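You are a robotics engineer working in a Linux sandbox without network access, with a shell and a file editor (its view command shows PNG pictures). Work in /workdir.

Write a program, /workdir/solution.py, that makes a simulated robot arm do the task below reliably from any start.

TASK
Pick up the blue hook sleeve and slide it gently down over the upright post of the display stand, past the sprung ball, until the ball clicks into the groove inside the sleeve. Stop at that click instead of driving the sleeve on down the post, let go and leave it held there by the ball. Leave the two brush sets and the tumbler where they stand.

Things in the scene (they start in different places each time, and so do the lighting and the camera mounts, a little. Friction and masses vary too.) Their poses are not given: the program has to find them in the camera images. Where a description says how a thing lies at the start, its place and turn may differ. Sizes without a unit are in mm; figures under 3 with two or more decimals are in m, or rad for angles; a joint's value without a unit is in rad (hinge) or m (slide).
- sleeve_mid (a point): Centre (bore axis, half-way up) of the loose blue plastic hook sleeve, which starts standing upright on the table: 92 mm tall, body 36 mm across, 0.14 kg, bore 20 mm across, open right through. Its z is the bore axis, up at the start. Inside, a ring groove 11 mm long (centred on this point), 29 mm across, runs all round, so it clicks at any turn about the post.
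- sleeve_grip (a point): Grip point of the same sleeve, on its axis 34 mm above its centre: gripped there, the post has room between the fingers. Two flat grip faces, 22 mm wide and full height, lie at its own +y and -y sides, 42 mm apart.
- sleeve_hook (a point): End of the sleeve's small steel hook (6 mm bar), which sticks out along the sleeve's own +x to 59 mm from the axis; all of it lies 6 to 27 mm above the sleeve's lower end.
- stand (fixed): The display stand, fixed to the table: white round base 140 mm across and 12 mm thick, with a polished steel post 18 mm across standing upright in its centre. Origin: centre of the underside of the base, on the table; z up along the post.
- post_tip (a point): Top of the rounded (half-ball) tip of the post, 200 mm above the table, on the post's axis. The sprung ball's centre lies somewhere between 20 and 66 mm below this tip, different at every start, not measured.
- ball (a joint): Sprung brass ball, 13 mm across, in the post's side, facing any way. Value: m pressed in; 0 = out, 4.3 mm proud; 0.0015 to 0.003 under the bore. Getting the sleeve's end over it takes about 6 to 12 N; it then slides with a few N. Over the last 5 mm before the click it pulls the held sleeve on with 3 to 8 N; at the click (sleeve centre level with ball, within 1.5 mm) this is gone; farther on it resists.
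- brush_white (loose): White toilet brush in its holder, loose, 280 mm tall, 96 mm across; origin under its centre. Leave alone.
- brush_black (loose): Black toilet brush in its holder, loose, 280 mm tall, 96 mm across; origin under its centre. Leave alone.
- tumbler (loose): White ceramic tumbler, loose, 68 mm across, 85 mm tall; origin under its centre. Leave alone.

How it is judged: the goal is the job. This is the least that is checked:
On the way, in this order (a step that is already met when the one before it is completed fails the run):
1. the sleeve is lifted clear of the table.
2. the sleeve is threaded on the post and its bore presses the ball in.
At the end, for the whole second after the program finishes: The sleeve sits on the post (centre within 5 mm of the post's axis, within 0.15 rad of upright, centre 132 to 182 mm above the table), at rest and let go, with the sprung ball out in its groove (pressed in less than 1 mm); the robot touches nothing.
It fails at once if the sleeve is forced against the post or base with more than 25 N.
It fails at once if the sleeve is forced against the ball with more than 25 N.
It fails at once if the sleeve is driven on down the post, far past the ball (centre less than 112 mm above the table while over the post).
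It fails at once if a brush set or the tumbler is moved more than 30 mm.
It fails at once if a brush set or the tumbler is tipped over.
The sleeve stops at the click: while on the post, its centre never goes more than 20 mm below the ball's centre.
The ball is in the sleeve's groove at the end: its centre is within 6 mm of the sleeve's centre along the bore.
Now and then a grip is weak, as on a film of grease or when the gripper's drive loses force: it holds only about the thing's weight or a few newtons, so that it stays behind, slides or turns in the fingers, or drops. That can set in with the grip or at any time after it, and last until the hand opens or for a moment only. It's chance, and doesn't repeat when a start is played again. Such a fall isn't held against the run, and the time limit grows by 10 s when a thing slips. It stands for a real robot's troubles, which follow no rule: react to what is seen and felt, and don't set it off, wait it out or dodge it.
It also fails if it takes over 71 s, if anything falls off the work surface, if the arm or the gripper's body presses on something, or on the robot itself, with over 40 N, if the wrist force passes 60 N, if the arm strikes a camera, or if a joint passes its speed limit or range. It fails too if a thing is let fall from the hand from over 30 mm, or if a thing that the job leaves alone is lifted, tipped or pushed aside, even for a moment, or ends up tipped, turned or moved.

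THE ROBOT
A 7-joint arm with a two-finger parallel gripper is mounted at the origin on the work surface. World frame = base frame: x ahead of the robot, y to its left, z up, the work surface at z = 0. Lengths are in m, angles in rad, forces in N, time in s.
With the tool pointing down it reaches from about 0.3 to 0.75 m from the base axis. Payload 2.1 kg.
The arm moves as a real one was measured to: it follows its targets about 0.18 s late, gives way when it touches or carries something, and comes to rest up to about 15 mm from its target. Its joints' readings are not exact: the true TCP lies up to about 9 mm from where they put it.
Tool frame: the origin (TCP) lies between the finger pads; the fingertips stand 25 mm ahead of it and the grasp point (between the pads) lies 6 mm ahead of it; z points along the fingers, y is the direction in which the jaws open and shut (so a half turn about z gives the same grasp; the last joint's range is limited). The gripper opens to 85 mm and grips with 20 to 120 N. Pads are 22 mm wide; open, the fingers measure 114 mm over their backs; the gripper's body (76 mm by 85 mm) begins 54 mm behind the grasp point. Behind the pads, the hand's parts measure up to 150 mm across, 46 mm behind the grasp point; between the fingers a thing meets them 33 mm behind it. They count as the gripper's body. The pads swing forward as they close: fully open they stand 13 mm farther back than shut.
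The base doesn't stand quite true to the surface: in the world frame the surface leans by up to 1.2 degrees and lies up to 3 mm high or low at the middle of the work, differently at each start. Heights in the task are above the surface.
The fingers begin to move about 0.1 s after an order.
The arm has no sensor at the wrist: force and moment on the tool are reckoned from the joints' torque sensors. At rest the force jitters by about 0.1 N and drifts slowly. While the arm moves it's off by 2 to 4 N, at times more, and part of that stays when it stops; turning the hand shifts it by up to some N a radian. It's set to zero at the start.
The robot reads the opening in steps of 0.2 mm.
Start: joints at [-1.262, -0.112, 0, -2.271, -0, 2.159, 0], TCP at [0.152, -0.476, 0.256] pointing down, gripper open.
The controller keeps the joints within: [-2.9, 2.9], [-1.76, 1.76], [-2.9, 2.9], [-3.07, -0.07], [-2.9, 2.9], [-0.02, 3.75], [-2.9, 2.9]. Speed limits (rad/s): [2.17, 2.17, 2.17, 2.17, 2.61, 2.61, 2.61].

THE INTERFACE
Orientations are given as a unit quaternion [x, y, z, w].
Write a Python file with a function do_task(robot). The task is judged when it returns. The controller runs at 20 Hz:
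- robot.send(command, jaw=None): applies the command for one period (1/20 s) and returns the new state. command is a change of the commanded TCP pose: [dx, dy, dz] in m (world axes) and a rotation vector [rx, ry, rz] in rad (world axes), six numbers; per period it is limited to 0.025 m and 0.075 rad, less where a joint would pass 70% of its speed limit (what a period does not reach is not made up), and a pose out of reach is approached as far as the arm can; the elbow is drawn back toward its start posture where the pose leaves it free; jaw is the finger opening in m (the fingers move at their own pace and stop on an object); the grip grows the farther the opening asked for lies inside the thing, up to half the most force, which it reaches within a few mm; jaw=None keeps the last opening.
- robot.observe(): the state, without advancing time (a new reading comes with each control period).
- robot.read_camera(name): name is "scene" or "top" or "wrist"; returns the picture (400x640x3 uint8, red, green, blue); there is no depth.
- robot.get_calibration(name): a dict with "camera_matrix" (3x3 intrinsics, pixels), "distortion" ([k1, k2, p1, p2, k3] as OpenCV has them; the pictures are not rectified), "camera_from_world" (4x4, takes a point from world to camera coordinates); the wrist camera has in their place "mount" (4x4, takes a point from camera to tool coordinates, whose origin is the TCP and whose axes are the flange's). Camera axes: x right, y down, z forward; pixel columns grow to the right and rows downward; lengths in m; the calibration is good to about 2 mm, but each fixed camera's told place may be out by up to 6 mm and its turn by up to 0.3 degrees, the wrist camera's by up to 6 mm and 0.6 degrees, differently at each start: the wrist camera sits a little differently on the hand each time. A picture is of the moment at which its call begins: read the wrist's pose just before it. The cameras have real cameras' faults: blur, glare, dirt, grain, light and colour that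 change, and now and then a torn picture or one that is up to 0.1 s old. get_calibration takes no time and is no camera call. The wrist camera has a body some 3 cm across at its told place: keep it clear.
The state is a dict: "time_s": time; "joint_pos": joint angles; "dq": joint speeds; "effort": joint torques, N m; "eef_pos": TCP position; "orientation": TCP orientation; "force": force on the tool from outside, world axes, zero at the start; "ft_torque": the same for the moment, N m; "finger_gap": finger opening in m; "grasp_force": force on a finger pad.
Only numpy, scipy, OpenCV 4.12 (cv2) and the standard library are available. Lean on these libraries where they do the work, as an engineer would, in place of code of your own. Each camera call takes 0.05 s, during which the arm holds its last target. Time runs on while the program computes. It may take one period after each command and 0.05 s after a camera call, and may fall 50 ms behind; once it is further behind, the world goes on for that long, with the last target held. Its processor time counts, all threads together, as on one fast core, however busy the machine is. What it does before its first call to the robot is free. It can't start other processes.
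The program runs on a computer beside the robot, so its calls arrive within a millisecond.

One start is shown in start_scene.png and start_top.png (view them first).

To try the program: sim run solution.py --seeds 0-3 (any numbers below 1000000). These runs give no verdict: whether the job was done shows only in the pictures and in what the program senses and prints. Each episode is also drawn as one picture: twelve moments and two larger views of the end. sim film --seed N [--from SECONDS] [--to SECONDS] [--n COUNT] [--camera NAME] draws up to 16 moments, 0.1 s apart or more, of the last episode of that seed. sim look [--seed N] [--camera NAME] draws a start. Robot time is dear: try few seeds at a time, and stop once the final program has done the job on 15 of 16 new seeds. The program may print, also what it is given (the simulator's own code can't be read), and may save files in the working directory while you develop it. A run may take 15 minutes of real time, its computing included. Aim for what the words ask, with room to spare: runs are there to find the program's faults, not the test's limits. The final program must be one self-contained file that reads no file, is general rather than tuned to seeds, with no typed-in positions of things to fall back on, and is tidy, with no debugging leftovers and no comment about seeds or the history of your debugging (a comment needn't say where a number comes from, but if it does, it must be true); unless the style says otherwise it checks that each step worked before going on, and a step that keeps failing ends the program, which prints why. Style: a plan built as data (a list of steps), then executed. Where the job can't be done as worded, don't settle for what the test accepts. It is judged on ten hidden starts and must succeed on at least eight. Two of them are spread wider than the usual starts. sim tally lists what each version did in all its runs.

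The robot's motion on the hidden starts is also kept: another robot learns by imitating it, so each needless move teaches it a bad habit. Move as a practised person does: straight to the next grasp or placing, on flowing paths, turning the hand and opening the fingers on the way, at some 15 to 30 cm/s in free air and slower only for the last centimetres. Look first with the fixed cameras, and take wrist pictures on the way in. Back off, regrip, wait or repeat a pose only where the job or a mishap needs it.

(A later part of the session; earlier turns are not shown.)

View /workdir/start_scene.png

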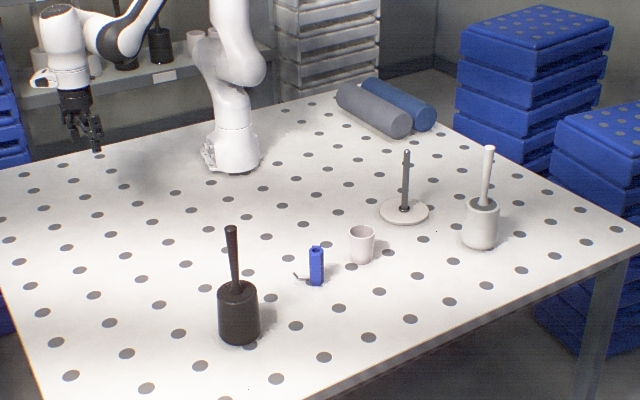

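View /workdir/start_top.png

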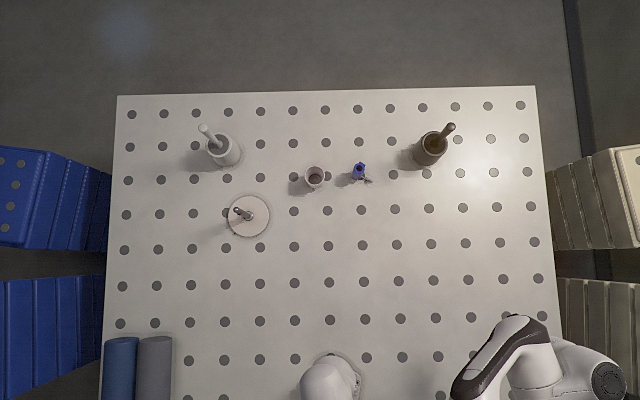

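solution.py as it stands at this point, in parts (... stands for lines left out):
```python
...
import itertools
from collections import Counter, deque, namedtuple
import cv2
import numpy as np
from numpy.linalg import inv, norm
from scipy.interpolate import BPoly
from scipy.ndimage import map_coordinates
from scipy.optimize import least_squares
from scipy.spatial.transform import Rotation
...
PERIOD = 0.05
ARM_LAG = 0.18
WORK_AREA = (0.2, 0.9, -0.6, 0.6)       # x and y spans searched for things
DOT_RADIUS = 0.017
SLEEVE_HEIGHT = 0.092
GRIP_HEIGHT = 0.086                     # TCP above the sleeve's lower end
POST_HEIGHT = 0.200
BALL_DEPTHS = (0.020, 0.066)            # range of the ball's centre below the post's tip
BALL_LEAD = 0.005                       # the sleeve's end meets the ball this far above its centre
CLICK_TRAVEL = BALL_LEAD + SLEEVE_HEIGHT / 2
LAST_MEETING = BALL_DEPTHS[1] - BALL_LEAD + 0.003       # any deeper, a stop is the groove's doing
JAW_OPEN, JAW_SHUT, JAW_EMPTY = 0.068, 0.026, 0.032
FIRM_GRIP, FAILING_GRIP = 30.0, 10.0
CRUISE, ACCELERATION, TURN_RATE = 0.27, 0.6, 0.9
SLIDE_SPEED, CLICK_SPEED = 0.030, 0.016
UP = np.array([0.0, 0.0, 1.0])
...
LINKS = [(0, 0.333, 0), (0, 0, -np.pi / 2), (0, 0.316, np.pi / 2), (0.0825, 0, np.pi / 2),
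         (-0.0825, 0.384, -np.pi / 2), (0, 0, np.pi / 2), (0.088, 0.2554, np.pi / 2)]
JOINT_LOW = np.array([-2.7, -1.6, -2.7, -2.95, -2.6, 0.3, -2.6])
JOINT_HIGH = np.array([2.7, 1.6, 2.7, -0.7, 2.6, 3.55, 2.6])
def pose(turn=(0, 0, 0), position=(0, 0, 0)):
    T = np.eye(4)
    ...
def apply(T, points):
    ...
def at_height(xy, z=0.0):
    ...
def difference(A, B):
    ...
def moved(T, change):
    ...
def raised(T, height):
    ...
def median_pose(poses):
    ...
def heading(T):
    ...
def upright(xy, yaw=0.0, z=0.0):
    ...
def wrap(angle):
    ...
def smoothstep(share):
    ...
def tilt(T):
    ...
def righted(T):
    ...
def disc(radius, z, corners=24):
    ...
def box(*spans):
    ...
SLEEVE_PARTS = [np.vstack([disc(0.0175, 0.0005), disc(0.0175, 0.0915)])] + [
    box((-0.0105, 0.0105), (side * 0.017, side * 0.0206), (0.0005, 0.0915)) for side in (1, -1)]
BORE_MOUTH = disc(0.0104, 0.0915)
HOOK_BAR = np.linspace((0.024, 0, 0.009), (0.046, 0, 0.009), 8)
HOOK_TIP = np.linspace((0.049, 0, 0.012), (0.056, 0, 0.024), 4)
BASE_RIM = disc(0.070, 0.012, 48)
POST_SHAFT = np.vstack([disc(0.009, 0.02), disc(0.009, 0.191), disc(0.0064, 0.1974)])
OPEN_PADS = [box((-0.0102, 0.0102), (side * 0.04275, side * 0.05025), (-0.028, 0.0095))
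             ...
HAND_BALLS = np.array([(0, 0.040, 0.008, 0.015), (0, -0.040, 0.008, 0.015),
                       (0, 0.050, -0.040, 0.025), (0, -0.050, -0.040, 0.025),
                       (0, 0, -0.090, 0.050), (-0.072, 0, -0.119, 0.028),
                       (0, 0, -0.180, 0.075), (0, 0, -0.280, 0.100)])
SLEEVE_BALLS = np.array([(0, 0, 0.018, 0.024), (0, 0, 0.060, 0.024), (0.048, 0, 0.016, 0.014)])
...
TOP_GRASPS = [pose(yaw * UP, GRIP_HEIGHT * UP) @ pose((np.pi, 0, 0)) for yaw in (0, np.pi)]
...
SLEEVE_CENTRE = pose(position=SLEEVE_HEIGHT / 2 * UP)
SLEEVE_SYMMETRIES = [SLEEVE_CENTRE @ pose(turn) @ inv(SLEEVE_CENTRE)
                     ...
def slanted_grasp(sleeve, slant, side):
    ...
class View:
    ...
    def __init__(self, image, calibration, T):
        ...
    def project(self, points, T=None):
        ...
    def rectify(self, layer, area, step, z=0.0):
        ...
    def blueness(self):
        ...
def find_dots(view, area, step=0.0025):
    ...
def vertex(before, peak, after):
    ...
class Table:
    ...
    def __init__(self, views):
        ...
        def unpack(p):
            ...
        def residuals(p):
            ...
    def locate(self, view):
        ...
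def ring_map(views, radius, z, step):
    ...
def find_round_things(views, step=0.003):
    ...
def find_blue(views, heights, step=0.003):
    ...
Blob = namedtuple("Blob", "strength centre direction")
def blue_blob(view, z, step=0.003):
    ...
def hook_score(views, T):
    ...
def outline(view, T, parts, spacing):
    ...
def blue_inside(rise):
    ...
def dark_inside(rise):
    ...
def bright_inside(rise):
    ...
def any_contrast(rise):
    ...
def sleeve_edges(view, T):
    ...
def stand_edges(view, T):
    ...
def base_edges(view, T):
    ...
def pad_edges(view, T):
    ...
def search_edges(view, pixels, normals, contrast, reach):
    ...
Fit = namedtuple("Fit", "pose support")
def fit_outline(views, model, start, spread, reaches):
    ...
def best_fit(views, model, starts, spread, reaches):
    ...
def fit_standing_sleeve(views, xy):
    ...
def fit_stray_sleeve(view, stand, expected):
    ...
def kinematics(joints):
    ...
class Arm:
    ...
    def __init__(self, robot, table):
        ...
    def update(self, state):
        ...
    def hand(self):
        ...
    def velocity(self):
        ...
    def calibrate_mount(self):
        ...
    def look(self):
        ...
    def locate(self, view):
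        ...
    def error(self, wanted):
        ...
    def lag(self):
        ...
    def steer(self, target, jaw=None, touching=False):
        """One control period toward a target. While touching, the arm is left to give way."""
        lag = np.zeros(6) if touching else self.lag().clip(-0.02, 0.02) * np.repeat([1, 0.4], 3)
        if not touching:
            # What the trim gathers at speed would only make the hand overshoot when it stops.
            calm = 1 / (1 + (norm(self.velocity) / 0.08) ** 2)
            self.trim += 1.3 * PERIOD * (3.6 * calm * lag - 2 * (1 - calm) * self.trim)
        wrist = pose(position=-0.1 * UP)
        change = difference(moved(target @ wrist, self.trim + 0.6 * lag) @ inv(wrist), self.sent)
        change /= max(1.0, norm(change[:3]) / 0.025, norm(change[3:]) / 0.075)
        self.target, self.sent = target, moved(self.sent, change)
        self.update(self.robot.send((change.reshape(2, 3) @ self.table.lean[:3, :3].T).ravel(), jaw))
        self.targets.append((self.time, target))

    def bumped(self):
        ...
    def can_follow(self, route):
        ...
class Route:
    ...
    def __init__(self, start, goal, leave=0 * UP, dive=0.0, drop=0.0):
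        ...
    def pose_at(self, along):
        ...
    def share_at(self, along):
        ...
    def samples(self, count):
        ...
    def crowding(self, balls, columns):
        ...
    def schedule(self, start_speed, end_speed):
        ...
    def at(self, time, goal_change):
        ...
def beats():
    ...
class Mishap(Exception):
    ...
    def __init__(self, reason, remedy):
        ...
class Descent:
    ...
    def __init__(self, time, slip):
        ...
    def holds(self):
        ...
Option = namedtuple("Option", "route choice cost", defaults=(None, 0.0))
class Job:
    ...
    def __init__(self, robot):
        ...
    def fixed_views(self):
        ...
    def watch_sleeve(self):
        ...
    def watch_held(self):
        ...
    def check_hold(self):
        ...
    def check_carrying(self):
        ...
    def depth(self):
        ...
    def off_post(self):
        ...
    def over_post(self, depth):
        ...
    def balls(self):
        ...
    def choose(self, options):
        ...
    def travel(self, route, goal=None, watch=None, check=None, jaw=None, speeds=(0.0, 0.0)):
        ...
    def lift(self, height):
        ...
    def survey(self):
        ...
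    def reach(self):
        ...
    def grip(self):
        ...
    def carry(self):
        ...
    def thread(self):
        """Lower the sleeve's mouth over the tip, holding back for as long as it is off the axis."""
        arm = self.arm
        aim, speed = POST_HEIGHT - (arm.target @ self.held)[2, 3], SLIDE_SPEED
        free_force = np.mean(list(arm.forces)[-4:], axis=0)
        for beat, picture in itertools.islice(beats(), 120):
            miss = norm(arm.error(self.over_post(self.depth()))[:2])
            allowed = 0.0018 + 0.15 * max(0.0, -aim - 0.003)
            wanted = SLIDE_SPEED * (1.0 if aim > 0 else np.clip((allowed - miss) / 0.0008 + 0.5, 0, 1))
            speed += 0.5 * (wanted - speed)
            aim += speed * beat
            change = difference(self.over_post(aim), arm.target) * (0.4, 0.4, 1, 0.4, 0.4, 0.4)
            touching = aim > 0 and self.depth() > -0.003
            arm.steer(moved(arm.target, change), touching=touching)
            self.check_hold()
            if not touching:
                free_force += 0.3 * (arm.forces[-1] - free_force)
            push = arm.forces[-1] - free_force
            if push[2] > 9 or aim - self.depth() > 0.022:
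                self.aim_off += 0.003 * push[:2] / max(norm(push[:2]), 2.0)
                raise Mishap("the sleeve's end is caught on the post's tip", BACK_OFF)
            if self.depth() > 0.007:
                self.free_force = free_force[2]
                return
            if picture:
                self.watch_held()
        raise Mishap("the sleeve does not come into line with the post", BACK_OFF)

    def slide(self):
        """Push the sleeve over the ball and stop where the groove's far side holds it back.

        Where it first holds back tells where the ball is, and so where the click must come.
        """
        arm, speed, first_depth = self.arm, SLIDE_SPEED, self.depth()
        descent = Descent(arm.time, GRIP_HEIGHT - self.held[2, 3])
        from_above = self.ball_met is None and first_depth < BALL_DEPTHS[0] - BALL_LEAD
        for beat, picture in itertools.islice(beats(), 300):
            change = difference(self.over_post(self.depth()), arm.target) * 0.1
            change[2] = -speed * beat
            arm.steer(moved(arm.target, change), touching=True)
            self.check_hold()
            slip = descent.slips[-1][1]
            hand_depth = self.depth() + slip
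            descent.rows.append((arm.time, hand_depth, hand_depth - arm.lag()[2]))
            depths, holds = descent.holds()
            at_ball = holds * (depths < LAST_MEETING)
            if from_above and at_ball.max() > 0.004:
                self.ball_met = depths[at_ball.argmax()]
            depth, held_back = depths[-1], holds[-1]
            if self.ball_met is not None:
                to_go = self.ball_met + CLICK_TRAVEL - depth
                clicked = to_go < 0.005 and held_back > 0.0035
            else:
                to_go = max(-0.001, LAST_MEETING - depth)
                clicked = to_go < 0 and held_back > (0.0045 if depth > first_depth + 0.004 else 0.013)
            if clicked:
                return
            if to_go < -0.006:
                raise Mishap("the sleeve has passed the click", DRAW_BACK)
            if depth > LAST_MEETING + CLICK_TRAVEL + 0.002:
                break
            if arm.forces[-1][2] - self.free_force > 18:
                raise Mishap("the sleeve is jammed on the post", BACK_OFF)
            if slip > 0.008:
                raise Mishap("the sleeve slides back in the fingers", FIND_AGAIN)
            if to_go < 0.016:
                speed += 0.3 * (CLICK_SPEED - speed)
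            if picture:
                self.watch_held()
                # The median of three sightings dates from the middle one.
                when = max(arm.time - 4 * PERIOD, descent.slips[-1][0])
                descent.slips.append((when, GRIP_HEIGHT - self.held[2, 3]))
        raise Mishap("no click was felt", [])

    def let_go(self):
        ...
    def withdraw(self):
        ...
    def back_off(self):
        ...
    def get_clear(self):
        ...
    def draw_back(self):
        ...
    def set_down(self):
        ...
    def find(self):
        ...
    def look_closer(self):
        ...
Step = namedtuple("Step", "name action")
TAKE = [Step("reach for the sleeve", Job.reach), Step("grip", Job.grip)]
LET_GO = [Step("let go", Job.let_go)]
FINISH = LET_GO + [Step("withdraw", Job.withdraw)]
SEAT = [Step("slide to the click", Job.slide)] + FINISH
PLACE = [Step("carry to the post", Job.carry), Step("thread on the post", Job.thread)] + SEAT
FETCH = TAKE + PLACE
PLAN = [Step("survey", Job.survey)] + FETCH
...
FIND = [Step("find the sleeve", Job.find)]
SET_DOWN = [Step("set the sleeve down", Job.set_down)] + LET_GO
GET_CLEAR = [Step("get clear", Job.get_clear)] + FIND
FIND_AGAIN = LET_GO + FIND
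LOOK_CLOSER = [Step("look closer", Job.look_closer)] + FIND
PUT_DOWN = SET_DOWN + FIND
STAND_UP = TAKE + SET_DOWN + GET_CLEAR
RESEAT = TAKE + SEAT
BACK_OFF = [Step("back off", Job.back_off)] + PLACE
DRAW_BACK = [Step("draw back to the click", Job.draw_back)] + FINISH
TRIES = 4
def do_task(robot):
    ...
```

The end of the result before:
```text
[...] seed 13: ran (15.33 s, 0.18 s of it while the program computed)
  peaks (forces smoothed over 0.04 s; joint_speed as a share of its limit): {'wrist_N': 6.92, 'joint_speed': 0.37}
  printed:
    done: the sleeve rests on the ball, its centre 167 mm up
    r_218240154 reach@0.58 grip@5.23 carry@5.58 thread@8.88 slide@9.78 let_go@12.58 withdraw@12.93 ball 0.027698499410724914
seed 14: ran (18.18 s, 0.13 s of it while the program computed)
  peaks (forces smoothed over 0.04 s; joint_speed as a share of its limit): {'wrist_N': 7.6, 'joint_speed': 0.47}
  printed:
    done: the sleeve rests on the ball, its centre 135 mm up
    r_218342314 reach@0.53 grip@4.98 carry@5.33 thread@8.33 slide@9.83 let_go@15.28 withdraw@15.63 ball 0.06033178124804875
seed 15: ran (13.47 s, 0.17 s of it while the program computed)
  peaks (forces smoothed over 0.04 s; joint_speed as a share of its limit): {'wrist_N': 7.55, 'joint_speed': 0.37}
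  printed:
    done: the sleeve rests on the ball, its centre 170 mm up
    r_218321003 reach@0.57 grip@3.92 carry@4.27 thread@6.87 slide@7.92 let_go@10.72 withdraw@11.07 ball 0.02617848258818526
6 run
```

```bash
cd /workdir; python an.py 218257055 218252147 218342314 218252655
```

View /workdir/pics/a.png

```text
data/r_218257055.pkl held [-0.0004  0.0004  0.0842] [-0.0008  0.      0.0842] stand moved [-0.4 -0.1]
data/r_218252147.pkl held [ 0.0009 -0.0008  0.0874] [ 0.0007 -0.0007  0.0871] stand moved [-0.2  0.1]
data/r_218342314.pkl held [-0.001  -0.0003  0.0842] [-0.0011 -0.0003  0.0837] stand moved [-1.9 -0.2]
data/r_218252655.pkl held [-0.0006 -0.0007  0.0863] [-0.0008 -0.0008  0.0861] stand moved [-0.1  0.7]
```

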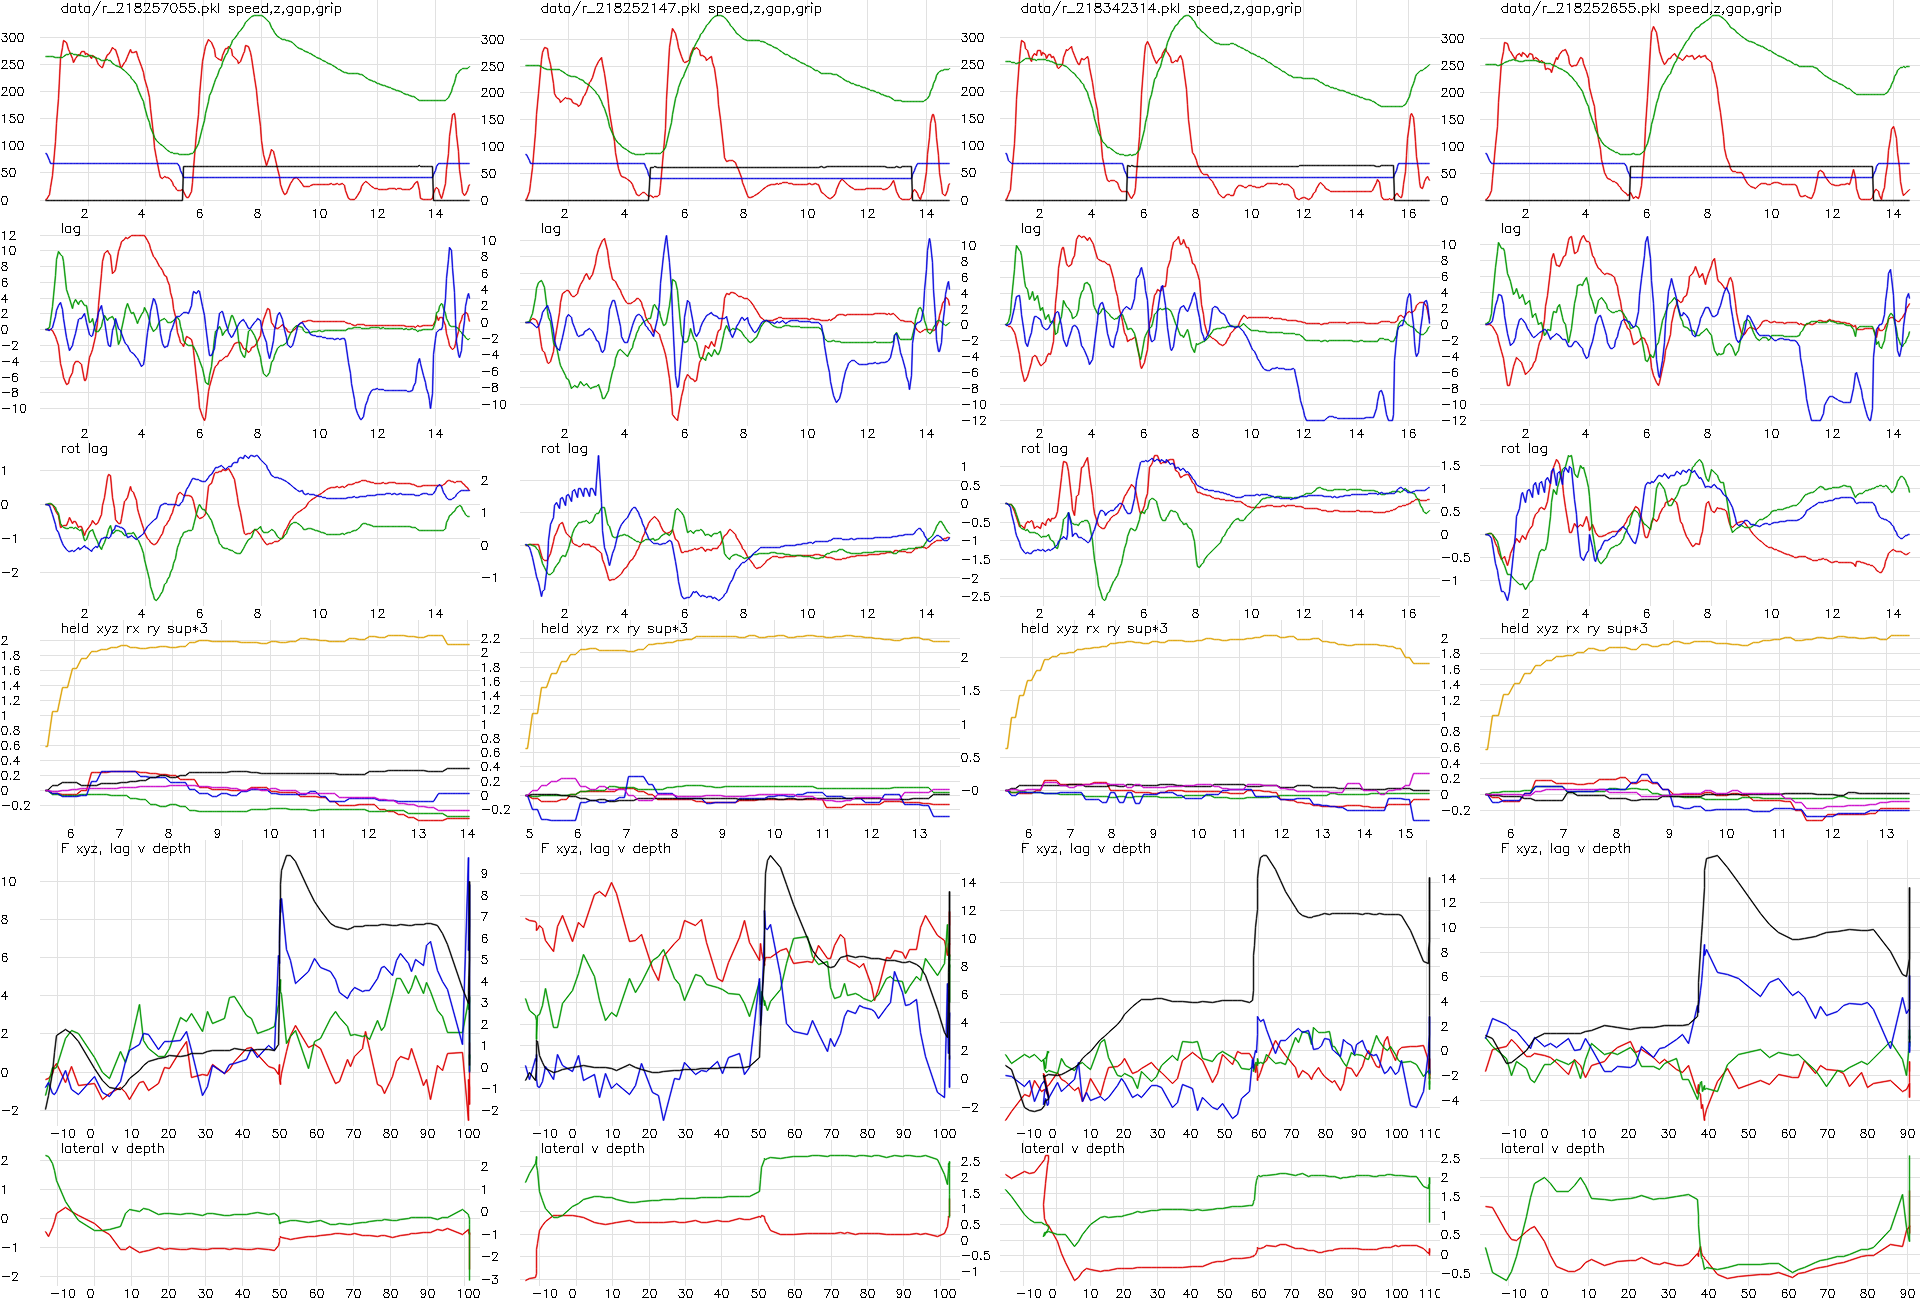

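```bash
cd /workdir; python - <<'E'
s=open('solution.py').read()
def rep(a,b):
    global s
    assert s.count(a)==1,(a,s.count(a)); s=s.replace(a,b)
rep("""            if to_go < 0.016:
                speed += 0.3 * (CLICK_SPEED - speed)
""","""            near = to_go < (0.0 if self.ball_met is None else 0.016)
            speed += 0.3 * ((CLICK_SPEED if near else SLIDE_SPEED) - speed)
""")
rep("""        if not touching:
            # What the trim gathers at speed would only make the hand overshoot when it stops.
            calm = 1 / (1 + (norm(self.velocity) / 0.08) ** 2)
""","""        # Feedback is eased off at speed, where it would only make the hand overshoot when it stops.
        calm = 1 / (1 + (norm(self.velocity) / 0.08) ** 2)
        if not touching:
""")
rep("self.trim + 0.6 * lag)","self.trim + (0.25 + 0.35 * calm) * lag)")
open('solution.py','w').write(s)
E
cat > mk.sh <<'E'
# usage: mk.sh when gap for hide
(cat solution.py hook.py tamper.py; echo "_WHEN=lambda J,j: $1"; echo "_GAP,_FOR,_HIDE=$2,$3,$4") > devt.py
E
sh mk.sh "J.get('ph')=='carry' and j.depth()<.199" 0.046 0.6 False; sim run devt.py --seeds 20 | grep -v drawn
sh mk.sh "J.get('ph')=='carry' and j.depth()<.04" 0.05 0.4 True; sim run devt.py --seeds 21-22
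sh mk.sh "J.get('ph')=='slide' and j.ball_met is not None" 0.044 0.7 False; sim run devt.py --seeds 23 | grep -v drawn
```

```text
seed 20: ran (12.02 s, 0.42 s of it while the program computed)
  peaks (forces smoothed over 0.04 s; joint_speed as a share of its limit): {'wrist_N': 5.81, 'joint_speed': 0.4}
  printed:
    carry to the post: the sleeve is slipping
    set the sleeve down: the sleeve has left the fingers
    find the sleeve: the sleeve is not in plain view
    reach for the sleeve: it is out of the arm's reach
    giving up at the step 'reach for the sleeve'
    r_218457106 reach@0.62 grip@4.87 carry@5.22 set_down@5.72 let_go@6.42 find@6.87 look_closer@8.47 find@10.17 ball None
1 run
seed 21: stopped at 32.63 s: the program stopped with an error, or used up its computing time (32.63 s, 0.43 s of it while the program computed)
  peaks (forces smoothed over 0.04 s; joint_speed as a share of its limit): {'wrist_N': 27.94, 'joint_speed': 0.61}
  printed:
    Traceback (most recent call last):
      File "/workdir/devt.py", line 1177, in do_task
        _pk.dump(_LOG,open('/workdir/data/%s.pkl'%name,'wb'))
        ~~~~~~~~^^^^^^^^^^^^^^^^^^^^^^^^^^^^^^^^^^^^^^^^^^^^^
    OSError: [Errno 27] File too large
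    carry to the post: the sleeve is slipping
    set the sleeve down: the sleeve has left the fingers
    set the sleeve down: the hand ran into something
    slide to the click: the sleeve slides back in the fingers
    find the sleeve: the sleeve is not in plain view
    reach for the sleeve: the hand ran into something
    find the sleeve: the sleeve is not in plain view
    find the sleeve: the sleeve is not in plain view
    reach for the sleeve: it is out of the arm's reach
    giving up at the step 'reach for the sleeve'
    r_218611666 reach@0.54 grip@3.99 carry@4.34 set_down@6.19 let_go@6.39 find@6.84 reach@8.48 grip@11.68 set_down@12.03 back_off@14.53 carry@15.23 thread@17.53 slide@18.73 let_go@18.78 find@19.13 look_closer@19.65 find@21.5 reach@21.95 get_clear@23.75 find@25.0 look_closer@26.68 find@29.13 look_closer@29.58 find@32.28 ball None
seed 22: ran (17.48 s, 0.53 s of it while the program computed)
  peaks (forces smoothed over 0.04 s; joint_speed as a share of its limit): {'wrist_N': 6.13, 'joint_speed': 0.33}
  printed:
    carry to the post: the sleeve is slipping
    set the sleeve down: the sleeve has left the fingers
    find the sleeve: the sleeve is not in plain view
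    carry to the post: the sleeve is slipping
    set the sleeve down: the sleeve has left the fingers
    reach for the sleeve: it is out of the arm's reach
    giving up at the step 'reach for the sleeve'
    r_218548848 reach@0.62 grip@5.27 carry@5.62 set_down@6.07 let_go@6.27 find@6.72 look_closer@8.32 find@9.77 reach@9.87 grip@11.67 carry@12.02 set_down@13.82 let_go@13.92 find@14.37 ball None
seed 21 drawn, picture: /workdir/pics/film_39_21.png
seed 22 drawn, picture: /workdir/pics/film_39_22.png
2 run
seed 23: ran (18.46 s, 0.21 s of it while the program computed)
  peaks (forces smoothed over 0.04 s; joint_speed as a share of its limit): {'wrist_N': 7.28, 'joint_speed': 0.3}
  printed:
    slide to the click: the sleeve slides back in the fingers
    done: the sleeve rests on the ball, its centre 147 mm up
    r_218703905 reach@0.53 grip@4.18 carry@4.53 thread@7.33 slide@9.13 let_go@11.33 find@11.63 reach@11.81 grip@12.66 slide@13.01 let_go@15.61 withdraw@15.96 ball 0.046994678291852776
1 run
```

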